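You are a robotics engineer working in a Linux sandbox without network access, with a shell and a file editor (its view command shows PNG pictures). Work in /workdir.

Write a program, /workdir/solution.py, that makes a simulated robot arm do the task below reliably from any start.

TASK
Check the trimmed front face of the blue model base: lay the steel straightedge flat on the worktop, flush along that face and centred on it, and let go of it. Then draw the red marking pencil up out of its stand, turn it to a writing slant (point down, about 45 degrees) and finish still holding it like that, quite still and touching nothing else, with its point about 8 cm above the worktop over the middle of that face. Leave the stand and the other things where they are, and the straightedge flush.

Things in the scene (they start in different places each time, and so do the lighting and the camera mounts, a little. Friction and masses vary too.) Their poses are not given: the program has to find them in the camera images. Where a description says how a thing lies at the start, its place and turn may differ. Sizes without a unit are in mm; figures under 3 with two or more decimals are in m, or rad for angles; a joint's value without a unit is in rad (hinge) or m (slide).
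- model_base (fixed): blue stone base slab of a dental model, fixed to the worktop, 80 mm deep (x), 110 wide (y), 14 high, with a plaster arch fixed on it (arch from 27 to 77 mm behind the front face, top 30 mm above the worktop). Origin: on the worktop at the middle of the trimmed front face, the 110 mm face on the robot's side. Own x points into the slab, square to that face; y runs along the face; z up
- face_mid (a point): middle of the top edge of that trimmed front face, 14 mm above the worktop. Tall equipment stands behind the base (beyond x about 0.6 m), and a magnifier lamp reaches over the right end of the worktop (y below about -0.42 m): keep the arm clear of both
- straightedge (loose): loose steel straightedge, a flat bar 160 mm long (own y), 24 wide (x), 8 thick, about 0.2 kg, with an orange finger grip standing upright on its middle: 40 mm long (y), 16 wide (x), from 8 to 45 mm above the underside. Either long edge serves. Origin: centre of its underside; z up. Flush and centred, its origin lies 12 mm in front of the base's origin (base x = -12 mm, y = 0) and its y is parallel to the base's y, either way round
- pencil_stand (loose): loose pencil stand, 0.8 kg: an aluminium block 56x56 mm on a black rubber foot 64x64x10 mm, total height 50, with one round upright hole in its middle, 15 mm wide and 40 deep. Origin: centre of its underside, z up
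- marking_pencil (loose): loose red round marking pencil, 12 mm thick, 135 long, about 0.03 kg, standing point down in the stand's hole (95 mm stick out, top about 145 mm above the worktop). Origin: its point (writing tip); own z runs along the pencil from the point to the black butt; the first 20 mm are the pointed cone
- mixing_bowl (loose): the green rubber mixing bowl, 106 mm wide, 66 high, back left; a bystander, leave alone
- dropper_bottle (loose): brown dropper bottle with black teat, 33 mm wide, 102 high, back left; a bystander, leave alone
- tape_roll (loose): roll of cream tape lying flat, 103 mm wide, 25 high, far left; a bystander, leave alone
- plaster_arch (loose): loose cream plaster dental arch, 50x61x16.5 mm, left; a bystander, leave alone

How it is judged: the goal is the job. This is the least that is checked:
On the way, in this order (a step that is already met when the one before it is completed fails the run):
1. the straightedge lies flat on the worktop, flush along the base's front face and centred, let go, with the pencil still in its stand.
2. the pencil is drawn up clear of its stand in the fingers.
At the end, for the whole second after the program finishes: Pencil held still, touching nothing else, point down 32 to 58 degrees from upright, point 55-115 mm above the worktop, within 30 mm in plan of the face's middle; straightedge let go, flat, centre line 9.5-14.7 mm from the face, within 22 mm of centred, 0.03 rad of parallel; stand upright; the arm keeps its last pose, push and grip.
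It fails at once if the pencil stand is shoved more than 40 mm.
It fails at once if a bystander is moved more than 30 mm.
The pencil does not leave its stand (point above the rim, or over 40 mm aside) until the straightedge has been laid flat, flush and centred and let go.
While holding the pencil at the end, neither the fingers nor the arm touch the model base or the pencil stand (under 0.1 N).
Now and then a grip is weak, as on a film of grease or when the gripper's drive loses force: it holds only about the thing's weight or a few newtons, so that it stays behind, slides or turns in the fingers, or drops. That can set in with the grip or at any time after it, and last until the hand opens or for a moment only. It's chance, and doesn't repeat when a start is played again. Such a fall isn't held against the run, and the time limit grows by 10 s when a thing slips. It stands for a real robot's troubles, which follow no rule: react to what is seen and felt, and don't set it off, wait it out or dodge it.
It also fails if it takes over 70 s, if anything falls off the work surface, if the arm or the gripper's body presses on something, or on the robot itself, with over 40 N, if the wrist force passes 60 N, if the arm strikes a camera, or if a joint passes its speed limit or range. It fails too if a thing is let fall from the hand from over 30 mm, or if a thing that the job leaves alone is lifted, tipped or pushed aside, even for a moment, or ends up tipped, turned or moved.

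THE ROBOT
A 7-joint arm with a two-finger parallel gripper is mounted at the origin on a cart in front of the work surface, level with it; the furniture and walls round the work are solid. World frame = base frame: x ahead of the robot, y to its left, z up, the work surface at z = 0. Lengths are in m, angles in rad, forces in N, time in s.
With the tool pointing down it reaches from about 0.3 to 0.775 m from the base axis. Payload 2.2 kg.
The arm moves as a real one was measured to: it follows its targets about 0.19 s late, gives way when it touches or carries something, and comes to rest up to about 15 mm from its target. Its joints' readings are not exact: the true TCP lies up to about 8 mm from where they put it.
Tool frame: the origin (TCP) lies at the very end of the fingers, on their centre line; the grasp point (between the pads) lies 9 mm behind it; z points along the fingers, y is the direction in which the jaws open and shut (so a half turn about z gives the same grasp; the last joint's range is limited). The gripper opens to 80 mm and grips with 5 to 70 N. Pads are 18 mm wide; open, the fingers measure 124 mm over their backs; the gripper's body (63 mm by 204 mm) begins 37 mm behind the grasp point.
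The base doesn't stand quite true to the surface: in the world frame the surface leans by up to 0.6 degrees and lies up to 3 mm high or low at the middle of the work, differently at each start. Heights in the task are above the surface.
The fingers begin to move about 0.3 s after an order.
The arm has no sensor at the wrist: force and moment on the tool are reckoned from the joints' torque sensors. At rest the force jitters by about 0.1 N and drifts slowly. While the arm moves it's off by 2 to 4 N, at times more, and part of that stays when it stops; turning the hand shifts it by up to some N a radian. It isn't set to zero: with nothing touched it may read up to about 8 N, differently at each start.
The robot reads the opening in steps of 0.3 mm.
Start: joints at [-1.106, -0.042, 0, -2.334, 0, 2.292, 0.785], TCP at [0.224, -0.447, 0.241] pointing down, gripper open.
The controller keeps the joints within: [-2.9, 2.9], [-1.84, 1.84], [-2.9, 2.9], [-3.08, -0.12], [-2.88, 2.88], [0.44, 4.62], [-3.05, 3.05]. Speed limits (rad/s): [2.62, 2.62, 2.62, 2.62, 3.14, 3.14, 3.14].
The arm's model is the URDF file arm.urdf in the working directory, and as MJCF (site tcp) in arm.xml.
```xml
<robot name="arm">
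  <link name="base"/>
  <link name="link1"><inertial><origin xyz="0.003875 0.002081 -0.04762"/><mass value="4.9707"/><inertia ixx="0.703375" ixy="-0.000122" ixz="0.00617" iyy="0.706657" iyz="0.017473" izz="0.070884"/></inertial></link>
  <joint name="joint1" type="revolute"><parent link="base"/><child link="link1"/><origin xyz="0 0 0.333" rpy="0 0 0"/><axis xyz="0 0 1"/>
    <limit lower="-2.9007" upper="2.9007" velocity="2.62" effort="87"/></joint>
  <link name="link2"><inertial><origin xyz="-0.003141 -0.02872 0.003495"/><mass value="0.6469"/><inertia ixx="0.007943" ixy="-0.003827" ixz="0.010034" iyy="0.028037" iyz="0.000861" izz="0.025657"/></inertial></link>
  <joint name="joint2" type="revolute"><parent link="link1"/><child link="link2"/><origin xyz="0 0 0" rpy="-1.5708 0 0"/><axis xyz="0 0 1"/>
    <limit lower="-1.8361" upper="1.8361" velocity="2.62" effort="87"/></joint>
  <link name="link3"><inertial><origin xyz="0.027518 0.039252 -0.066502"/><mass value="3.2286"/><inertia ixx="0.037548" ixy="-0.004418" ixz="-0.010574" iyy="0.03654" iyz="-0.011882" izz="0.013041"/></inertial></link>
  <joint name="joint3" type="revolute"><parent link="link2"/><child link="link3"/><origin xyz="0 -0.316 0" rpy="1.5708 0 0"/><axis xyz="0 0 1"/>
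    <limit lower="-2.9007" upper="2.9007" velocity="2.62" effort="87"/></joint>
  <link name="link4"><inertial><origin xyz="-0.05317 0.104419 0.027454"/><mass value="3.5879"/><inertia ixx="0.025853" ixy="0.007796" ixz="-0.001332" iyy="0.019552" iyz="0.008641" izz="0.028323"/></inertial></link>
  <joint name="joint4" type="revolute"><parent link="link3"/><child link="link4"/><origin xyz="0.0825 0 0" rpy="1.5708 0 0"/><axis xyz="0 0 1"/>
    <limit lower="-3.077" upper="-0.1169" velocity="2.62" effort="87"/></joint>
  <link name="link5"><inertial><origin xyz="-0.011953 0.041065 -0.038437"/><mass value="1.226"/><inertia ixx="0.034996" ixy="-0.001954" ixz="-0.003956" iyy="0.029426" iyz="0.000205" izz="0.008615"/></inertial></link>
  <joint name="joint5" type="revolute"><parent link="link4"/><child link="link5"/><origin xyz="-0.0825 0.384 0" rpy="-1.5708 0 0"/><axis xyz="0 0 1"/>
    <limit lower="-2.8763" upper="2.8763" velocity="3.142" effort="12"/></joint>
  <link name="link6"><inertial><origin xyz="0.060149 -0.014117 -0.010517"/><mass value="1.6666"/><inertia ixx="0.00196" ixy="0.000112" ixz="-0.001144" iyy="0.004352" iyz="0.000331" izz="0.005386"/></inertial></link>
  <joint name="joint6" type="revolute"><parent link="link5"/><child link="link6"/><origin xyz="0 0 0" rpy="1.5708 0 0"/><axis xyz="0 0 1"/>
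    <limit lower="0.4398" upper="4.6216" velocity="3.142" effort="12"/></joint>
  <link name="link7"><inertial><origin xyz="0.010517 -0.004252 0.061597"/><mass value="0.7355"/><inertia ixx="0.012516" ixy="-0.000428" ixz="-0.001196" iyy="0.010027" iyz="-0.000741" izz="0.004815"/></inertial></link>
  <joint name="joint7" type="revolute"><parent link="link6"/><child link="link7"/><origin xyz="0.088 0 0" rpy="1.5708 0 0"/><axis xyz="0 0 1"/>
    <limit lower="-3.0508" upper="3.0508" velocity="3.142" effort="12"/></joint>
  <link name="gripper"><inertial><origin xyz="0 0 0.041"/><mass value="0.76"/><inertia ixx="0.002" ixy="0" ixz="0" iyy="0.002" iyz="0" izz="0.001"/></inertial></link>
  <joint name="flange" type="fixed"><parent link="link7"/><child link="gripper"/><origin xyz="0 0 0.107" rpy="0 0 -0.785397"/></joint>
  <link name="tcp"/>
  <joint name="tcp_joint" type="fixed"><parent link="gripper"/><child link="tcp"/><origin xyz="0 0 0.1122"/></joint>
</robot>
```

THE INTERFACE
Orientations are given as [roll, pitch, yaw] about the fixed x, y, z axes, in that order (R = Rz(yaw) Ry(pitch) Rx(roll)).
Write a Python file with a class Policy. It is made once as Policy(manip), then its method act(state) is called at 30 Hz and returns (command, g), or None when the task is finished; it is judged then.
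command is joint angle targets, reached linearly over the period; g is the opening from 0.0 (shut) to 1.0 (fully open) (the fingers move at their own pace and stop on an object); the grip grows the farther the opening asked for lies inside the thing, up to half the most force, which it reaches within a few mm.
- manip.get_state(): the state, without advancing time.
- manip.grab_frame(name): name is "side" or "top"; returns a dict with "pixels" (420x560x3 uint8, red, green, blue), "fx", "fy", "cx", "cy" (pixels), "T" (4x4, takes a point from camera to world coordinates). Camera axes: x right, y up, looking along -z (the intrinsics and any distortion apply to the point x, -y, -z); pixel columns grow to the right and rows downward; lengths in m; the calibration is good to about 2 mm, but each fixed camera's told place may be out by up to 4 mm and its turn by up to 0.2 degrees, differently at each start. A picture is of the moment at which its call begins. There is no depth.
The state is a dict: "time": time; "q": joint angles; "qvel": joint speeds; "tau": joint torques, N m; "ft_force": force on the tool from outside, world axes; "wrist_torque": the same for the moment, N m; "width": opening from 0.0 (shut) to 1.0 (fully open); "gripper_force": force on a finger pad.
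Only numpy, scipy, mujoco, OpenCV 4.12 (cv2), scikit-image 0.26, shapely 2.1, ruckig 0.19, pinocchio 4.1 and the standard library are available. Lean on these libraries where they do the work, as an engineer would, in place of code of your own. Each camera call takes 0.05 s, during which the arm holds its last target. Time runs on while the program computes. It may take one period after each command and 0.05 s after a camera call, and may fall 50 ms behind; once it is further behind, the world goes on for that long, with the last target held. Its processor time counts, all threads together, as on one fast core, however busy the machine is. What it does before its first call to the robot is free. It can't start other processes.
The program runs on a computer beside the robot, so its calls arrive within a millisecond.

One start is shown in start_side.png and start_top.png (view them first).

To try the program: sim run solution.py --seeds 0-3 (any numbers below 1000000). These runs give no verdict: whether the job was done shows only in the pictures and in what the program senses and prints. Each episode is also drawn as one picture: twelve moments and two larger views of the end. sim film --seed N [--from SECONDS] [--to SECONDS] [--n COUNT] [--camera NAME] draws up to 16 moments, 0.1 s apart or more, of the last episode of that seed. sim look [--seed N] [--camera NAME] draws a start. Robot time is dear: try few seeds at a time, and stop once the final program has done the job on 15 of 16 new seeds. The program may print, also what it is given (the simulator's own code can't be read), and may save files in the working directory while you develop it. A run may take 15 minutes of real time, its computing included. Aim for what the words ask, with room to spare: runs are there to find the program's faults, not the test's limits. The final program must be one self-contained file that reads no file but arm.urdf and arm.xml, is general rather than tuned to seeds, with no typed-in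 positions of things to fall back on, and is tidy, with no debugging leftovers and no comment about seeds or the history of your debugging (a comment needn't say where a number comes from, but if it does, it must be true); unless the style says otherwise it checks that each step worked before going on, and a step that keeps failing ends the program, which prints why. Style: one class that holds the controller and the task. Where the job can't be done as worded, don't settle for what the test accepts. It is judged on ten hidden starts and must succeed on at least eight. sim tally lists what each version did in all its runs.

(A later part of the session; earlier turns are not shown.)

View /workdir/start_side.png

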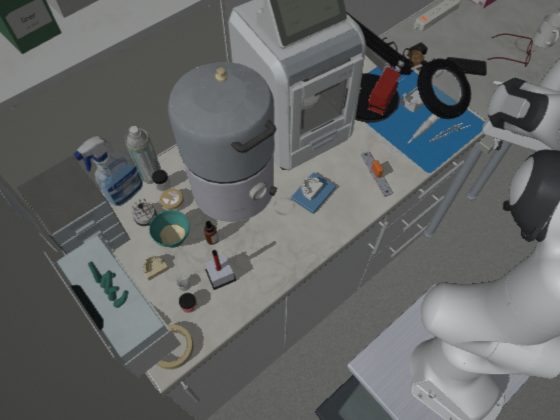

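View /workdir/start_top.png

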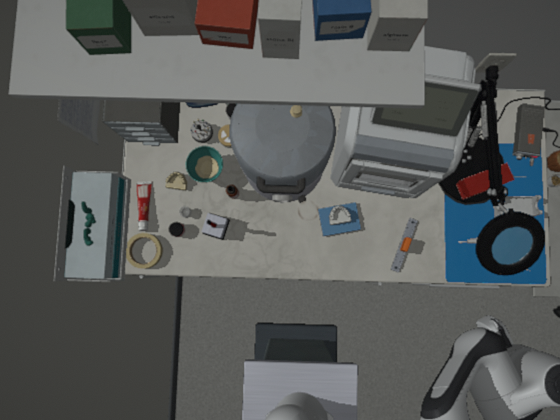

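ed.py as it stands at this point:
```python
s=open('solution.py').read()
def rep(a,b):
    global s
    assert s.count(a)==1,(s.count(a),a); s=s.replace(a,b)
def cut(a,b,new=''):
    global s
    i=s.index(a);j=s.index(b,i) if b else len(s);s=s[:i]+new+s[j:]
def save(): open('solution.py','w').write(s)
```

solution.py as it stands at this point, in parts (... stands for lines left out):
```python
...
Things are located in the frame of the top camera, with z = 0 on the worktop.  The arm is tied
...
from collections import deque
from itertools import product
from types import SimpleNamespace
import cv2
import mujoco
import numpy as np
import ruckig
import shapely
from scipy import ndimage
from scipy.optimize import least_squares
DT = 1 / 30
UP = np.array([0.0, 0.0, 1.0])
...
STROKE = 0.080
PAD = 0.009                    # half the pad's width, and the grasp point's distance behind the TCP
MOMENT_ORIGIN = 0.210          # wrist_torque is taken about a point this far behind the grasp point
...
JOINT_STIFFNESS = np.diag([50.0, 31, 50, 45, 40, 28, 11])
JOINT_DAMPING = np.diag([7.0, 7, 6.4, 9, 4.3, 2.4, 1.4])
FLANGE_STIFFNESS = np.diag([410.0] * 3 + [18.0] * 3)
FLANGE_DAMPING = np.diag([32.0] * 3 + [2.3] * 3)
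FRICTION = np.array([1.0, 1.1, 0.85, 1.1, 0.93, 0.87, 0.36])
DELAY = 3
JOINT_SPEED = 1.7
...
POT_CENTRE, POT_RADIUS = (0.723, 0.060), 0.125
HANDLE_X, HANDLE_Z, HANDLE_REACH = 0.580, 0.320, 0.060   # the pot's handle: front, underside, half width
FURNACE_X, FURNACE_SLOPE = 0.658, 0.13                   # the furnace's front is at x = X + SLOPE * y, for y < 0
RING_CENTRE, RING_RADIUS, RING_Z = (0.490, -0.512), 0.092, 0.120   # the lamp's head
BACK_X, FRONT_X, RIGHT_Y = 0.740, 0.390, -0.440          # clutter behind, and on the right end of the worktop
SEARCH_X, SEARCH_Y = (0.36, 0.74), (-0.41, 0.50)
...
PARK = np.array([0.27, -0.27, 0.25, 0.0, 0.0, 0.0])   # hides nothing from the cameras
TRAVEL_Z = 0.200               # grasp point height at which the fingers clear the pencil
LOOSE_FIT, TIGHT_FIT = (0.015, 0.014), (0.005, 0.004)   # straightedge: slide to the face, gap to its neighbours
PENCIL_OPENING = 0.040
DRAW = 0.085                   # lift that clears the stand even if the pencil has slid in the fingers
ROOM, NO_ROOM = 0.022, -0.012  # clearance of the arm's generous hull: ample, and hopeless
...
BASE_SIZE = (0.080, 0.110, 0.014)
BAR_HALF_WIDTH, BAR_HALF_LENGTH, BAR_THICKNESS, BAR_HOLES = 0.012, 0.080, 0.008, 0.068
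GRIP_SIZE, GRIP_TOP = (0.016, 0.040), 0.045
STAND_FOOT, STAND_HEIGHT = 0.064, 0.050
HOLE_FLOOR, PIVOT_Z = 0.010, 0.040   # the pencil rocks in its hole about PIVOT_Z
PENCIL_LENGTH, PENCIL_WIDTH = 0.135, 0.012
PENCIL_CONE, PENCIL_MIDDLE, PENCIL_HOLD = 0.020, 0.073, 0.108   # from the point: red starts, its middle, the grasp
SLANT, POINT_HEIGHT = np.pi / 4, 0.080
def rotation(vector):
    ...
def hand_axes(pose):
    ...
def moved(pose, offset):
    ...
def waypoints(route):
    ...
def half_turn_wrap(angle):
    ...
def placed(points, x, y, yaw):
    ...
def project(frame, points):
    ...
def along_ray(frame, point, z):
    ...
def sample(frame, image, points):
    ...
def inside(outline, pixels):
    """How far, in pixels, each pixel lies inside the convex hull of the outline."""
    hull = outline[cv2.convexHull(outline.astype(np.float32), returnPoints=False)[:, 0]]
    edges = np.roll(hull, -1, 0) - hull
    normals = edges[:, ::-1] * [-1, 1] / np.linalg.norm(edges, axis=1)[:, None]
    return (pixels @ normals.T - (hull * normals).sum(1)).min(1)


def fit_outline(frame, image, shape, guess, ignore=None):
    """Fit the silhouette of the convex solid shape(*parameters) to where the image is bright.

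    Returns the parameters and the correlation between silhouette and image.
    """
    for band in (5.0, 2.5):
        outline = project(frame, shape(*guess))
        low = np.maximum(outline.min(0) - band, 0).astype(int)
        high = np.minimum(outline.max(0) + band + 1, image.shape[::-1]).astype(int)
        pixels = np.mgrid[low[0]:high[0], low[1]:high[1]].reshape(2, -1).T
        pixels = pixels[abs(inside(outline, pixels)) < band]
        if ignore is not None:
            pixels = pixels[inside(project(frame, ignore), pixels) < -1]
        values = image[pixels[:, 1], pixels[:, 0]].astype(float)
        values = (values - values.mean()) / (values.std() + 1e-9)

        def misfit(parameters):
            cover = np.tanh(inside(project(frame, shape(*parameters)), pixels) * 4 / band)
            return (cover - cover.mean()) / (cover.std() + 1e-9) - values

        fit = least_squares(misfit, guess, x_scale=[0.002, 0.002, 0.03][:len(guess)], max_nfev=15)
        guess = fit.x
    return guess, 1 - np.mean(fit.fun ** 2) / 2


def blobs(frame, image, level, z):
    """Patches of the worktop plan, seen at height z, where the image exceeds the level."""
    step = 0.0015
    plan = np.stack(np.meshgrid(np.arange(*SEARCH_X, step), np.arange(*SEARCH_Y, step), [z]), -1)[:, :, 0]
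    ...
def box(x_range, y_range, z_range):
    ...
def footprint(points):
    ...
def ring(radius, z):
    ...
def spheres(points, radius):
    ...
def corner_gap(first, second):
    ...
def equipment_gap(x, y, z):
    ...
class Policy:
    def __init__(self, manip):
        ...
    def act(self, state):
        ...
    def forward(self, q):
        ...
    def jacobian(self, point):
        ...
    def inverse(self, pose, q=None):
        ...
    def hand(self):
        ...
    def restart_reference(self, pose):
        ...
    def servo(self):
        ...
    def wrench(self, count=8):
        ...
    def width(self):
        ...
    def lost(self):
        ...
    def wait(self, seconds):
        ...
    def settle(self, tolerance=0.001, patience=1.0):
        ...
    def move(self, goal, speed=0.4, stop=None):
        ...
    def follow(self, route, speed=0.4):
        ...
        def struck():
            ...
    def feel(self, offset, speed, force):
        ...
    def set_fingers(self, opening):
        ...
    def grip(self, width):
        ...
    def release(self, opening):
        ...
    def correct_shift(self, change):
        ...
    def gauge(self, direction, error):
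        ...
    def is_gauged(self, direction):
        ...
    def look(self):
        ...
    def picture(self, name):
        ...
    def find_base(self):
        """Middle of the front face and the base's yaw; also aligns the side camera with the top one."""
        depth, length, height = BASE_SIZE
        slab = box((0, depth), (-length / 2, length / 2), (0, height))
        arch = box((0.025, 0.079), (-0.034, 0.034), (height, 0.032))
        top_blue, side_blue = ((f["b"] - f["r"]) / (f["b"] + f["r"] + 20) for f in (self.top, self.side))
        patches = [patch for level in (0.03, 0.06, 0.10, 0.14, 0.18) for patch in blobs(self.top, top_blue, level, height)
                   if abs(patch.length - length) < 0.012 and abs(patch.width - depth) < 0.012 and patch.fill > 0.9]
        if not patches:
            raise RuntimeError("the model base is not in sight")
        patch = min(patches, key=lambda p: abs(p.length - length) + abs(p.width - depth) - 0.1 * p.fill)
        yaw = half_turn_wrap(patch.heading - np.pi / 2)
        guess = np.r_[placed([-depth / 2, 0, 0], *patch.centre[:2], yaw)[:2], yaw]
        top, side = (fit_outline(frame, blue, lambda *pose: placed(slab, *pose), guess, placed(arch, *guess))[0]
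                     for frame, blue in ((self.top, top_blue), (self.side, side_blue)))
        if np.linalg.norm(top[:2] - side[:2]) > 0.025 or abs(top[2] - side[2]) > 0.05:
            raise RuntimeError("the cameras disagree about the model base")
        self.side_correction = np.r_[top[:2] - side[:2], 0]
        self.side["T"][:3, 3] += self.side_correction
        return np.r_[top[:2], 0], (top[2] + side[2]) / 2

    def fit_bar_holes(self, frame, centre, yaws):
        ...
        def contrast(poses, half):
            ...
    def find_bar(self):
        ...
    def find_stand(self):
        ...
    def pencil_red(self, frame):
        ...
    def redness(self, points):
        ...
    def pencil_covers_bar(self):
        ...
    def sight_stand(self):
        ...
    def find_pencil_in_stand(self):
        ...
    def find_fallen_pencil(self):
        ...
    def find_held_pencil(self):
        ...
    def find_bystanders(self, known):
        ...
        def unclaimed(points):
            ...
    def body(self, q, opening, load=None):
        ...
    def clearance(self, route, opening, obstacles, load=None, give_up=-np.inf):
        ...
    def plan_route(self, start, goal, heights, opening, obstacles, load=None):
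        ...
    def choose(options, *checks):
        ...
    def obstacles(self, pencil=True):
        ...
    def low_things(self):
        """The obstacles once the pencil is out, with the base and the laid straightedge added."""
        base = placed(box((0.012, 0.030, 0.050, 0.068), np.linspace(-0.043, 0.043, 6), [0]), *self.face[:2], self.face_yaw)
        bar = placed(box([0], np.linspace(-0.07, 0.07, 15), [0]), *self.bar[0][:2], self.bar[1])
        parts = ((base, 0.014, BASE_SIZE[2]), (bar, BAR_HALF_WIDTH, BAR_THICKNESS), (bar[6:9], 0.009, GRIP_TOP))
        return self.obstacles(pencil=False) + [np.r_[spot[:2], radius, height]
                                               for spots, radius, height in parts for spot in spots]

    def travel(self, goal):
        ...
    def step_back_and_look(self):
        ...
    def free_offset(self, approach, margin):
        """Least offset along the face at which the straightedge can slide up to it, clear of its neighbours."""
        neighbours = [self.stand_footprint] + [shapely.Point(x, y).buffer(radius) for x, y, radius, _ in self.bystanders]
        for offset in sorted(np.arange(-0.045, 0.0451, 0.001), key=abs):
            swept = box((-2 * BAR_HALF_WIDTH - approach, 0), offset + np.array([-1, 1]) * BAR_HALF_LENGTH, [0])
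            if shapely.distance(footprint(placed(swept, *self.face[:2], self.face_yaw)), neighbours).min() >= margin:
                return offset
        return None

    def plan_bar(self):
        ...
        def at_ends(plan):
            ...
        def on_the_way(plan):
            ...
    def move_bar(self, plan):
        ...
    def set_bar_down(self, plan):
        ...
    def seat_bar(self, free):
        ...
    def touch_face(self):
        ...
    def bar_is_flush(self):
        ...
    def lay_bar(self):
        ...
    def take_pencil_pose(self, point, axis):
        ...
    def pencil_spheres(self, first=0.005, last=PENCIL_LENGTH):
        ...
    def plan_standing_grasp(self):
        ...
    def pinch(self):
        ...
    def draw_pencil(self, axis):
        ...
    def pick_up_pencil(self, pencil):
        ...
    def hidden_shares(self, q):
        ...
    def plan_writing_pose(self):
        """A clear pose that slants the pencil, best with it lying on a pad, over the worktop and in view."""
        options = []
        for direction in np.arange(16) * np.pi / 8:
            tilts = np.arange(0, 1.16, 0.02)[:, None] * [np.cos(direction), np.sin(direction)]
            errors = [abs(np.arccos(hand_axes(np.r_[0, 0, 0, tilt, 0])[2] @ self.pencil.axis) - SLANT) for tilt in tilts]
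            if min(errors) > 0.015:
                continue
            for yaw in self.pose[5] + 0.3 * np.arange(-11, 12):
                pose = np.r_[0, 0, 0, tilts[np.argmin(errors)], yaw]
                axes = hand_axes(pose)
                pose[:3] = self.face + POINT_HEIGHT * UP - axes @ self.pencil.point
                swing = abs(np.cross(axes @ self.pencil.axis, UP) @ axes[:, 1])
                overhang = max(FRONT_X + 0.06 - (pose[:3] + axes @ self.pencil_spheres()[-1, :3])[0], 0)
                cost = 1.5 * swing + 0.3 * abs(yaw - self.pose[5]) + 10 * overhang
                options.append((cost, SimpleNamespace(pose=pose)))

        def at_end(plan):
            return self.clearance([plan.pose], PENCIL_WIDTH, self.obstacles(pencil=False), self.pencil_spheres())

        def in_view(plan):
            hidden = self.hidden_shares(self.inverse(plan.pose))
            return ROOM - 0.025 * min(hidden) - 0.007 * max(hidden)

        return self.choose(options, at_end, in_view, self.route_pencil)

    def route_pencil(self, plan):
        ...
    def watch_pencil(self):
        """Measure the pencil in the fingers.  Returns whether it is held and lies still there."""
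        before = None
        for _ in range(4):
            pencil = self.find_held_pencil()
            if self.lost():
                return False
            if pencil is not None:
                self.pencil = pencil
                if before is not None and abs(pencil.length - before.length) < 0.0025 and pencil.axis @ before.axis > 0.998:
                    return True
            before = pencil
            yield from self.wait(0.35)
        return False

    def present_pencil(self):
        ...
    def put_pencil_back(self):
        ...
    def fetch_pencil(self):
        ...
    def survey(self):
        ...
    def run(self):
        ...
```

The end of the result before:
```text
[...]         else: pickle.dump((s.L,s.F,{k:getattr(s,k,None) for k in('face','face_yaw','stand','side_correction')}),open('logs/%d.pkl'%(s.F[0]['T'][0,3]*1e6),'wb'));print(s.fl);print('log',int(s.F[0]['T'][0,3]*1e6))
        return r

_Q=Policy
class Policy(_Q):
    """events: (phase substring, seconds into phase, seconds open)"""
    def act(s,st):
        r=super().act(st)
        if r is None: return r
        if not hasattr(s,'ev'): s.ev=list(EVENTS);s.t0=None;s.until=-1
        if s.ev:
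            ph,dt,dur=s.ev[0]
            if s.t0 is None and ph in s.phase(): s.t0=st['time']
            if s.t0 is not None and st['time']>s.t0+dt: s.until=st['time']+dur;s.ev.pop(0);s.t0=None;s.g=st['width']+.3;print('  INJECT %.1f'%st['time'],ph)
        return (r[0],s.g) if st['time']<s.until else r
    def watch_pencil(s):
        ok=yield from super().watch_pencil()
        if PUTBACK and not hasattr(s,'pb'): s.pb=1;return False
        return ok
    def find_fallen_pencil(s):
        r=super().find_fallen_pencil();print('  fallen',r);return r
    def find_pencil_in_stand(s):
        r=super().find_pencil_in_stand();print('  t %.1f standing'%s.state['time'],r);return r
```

```bash
cd /workdir && sed -n 1025,1100p solution.py; grep -n "fit_outline" solution.py; awk 'length>120{print FILENAME": "FNR": "length}' solution.py; python -m pyflakes solution.py 2>&1 | head
```

```text
        if not self.lost():
            yield from self.put_pencil_back()
        return False

    def put_pencil_back(self):
        """Stand a pencil that will not stay put in its hole again, for a fresh grip."""
        print("The pencil moves in the fingers.")
        lean = -np.arctan2(self.pencil.axis[0], -self.pencil.axis[2])
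        if abs(lean) > 0.9:
            raise RuntimeError("the pencil slips and cannot be stood upright")
        options = []
        for yaw in np.arange(-2.0, 3.1, 0.2):
            pose = np.r_[0, 0, 0, 0, lean, yaw]
            pose[:3] = self.stand + (STAND_HEIGHT + 0.020) * UP - hand_axes(pose) @ self.pencil.point
            options.append((0.3 * abs(yaw - self.pose[5]), SimpleNamespace(pose=pose)))
        plan = self.choose(options, lambda plan: self.clearance(
            [plan.pose, moved(plan.pose, -0.055 * UP)], PENCIL_OPENING, self.obstacles(pencil=False)), self.route_pencil)
        if (yield from self.follow(plan.route, 0.25)):
            yield from self.wait(0.3)
            yield from self.feel(-0.055 * UP, 0.04, 4)

    def fetch_pencil(self):
        """Take the pencil from its stand, or from where it has fallen once it lies still."""
        axis = self.find_pencil_in_stand()
        if axis is not None:
            return (yield from self.draw_pencil(axis))
        before = None
        for _ in range(10):
            pencil = self.find_fallen_pencil()
            if pencil is not None and before is not None and np.linalg.norm(pencil.point - before.point) < 0.003:
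                return (yield from self.pick_up_pencil(pencil))
            before = pencil
            yield from self.wait(0.4)
            self.look()
        raise RuntimeError("the pencil is neither in its stand nor lying still in sight")

    # --------------------------------------------------------------------------------- task

    def survey(self):
        self.look()
        self.face, self.face_yaw = self.find_base()
        self.inward = placed([1, 0, 0], 0, 0, self.face_yaw)
        self.correct_shift(0.4 * self.side_correction)   # the truth lies between the two cameras
        self.bar = self.find_bar()
        self.stand, self.stand_footprint = self.find_stand()
        self.upright_look = self.sight_stand()
        self.bystanders = self.find_bystanders([self.stand, self.bar[0], self.face + 0.04 * self.inward])

    def run(self):
        point, axes = self.hand()
        self.restart_reference(np.r_[point, 0, 0, np.arctan2(axes[1, 0], axes[0, 0])])
        self.survey()
        yield from self.lay_bar()
        for _ in range(4):
            if (yield from self.fetch_pencil()) and (yield from self.present_pencil()):
                return
            if self.lost():
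                print("The pencil slipped out of the fingers.")
            yield from self.release(PENCIL_OPENING)
            yield from self.step_back_and_look()
            if self.pencil_covers_bar():
                print("The pencil lies on the straightedge, which therefore cannot be checked again.")
            else:
                self.bar = self.find_bar()
                yield from self.lay_bar()
        raise RuntimeError("the pencil could not be held")
122:def fit_outline(frame, image, shape, guess, ignore=None):
433:        top, side = (fit_outline(frame, blue, lambda *pose: placed(slab, *pose), guess, placed(arch, *guess))[0]
494:        fit, _ = fit_outline(self.top, np.clip(dark / darkest, 0.55, 0.9), lambda x, y: shaft + [x, y, 0], place[:2])
solution.py: 426: 122
solution.py: 681: 123
solution.py: 703: 121
solution.py: 962: 121
solution.py: 998: 124
solution.py: 1041: 121
```

```bash
cd /workdir && cat > t1.py <<'E'
from ed import rep,cut,save
rep('''    """Fit the silhouette of the convex solid shape(*parameters) to where the image is bright.

    Returns the parameters and the correlation between silhouette and image.
    """
''','''    """Parameters that fit the silhouette of the convex solid shape(*parameters) to where the image is bright."""
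''')
rep('''        fit = least_squares(misfit, guess, x_scale=[0.002, 0.002, 0.03][:len(guess)], max_nfev=15)
        guess = fit.x
    return guess, 1 - np.mean(fit.fun ** 2) / 2
''','''        guess = least_squares(misfit, guess, x_scale=[0.002, 0.002, 0.03][:len(guess)], max_nfev=15).x
    return guess
''')
rep("placed(arch, *guess))[0]","placed(arch, *guess))")
rep("fit, _ = fit_outline","fit = fit_outline")
rep('''        patches = [patch for level in (0.03, 0.06, 0.10, 0.14, 0.18) for patch in blobs(self.top, top_blue, level, height)
''','''        patches = [patch for level in (0.03, 0.06, 0.10, 0.14, 0.18)
                   for patch in blobs(self.top, top_blue, level, height)
''')
rep('''        base = placed(box((0.012, 0.030, 0.050, 0.068), np.linspace(-0.043, 0.043, 6), [0]), *self.face[:2], self.face_yaw)
''','''        grid = box((0.012, 0.030, 0.050, 0.068), np.linspace(-0.043, 0.043, 6), [0])
        base = placed(grid, *self.face[:2], self.face_yaw)
''')
rep('''        neighbours = [self.stand_footprint] + [shapely.Point(x, y).buffer(radius) for x, y, radius, _ in self.bystanders]
''','''        neighbours = [shapely.Point(x, y).buffer(radius) for x, y, radius, _ in self.bystanders]
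        neighbours.append(self.stand_footprint)
''')
rep('''            errors = [abs(np.arccos(hand_axes(np.r_[0, 0, 0, tilt, 0])[2] @ self.pencil.axis) - SLANT) for tilt in tilts]
''','''            slants = np.arccos([hand_axes(np.r_[0, 0, 0, tilt, 0])[2] @ self.pencil.axis for tilt in tilts])
            errors = abs(slants - SLANT)
''')
rep('''                if before is not None and abs(pencil.length - before.length) < 0.0025 and pencil.axis @ before.axis > 0.998:
''','''                if before and abs(pencil.length - before.length) < 0.0025 and pencil.axis @ before.axis > 0.998:
''')
rep('''        plan = self.choose(options, lambda plan: self.clearance(
            [plan.pose, moved(plan.pose, -0.055 * UP)], PENCIL_OPENING, self.obstacles(pencil=False)), self.route_pencil)
''','''        obstacles = self.obstacles(pencil=False)
        plan = self.choose(options, lambda plan: self.clearance(
            [plan.pose, moved(plan.pose, -0.055 * UP)], PENCIL_OPENING, obstacles), self.route_pencil)
''')
save()
E
python t1.py; awk 'length>120{print FILENAME": "FNR": "length}' solution.py; time sim run solution.py --seeds 200-203
```

```text
seed 200: ran (39.57 s, 0.6 s of it while the program computed)
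  peaks (forces smoothed over 0.04 s; joint_speed as a share of its limit): {'wrist_N': 9.76, 'joint_speed': 0.46}
  printed:
    Straightedge: gap -195.3 mm, off centre -356.5 mm, skew 0.293 rad
    Straightedge: gap 0.5 mm, off centre -0.7 mm, skew -0.002 rad
    Pencil: slant 45 deg, point off its aim by [ 4.  6. -0.] mm
seed 201: ran (37.49 s, 0.39 s of it while the program computed)
  peaks (forces smoothed over 0.04 s; joint_speed as a share of its limit): {'wrist_N': 11.8, 'joint_speed': 0.47}
  printed:
    Straightedge: gap -64.4 mm, off centre -196.2 mm, skew -1.065 rad
    Straightedge: gap -0.1 mm, off centre 6.2 mm, skew -0.003 rad
    Pencil: slant 45 deg, point off its aim by [7. 3. 3.] mm
seed 202: ran (34.31 s, 0.51 s of it while the program computed)
  peaks (forces smoothed over 0.04 s; joint_speed as a share of its limit): {'wrist_N': 9.6, 'joint_speed': 0.41}
  printed:
    Straightedge: gap -65.0 mm, off centre 185.4 mm, skew 0.104 rad
    Straightedge: gap 0.0 mm, off centre 4.0 mm, skew -0.005 rad
    Pencil: slant 45 deg, point off its aim by [-2.  2.  2.] mm
seed 203: ran (38.08 s, 0.64 s of it while the program computed)
  peaks (forces smoothed over 0.04 s; joint_speed as a share of its limit): {'wrist_N': 7.98, 'joint_speed': 0.46}
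  printed:
    Straightedge: gap -119.5 mm, off centre -197.1 mm, skew -0.086 rad
    Straightedge: gap 0.7 mm, off centre 3.5 mm, skew 0.001 rad
    Pencil: slant 44 deg, point off its aim by [ 9.  5. -3.] mm
seed 200 drawn, picture: /workdir/pics/film_67_200.png
seed 201 drawn, picture: /workdir/pics/film_67_201.png
seed 202 drawn, picture: /workdir/pics/film_67_202.png
seed 203 drawn, picture: /workdir/pics/film_67_203.png
4 run

real	0m45.826s
user	0m0.042s
sys	0m0.005s
```

View /workdir/pics/film_67_200.png

View /workdir/pics/film_67_201.png

View /workdir/pics/film_67_202.png

View /workdir/pics/film_67_203.png

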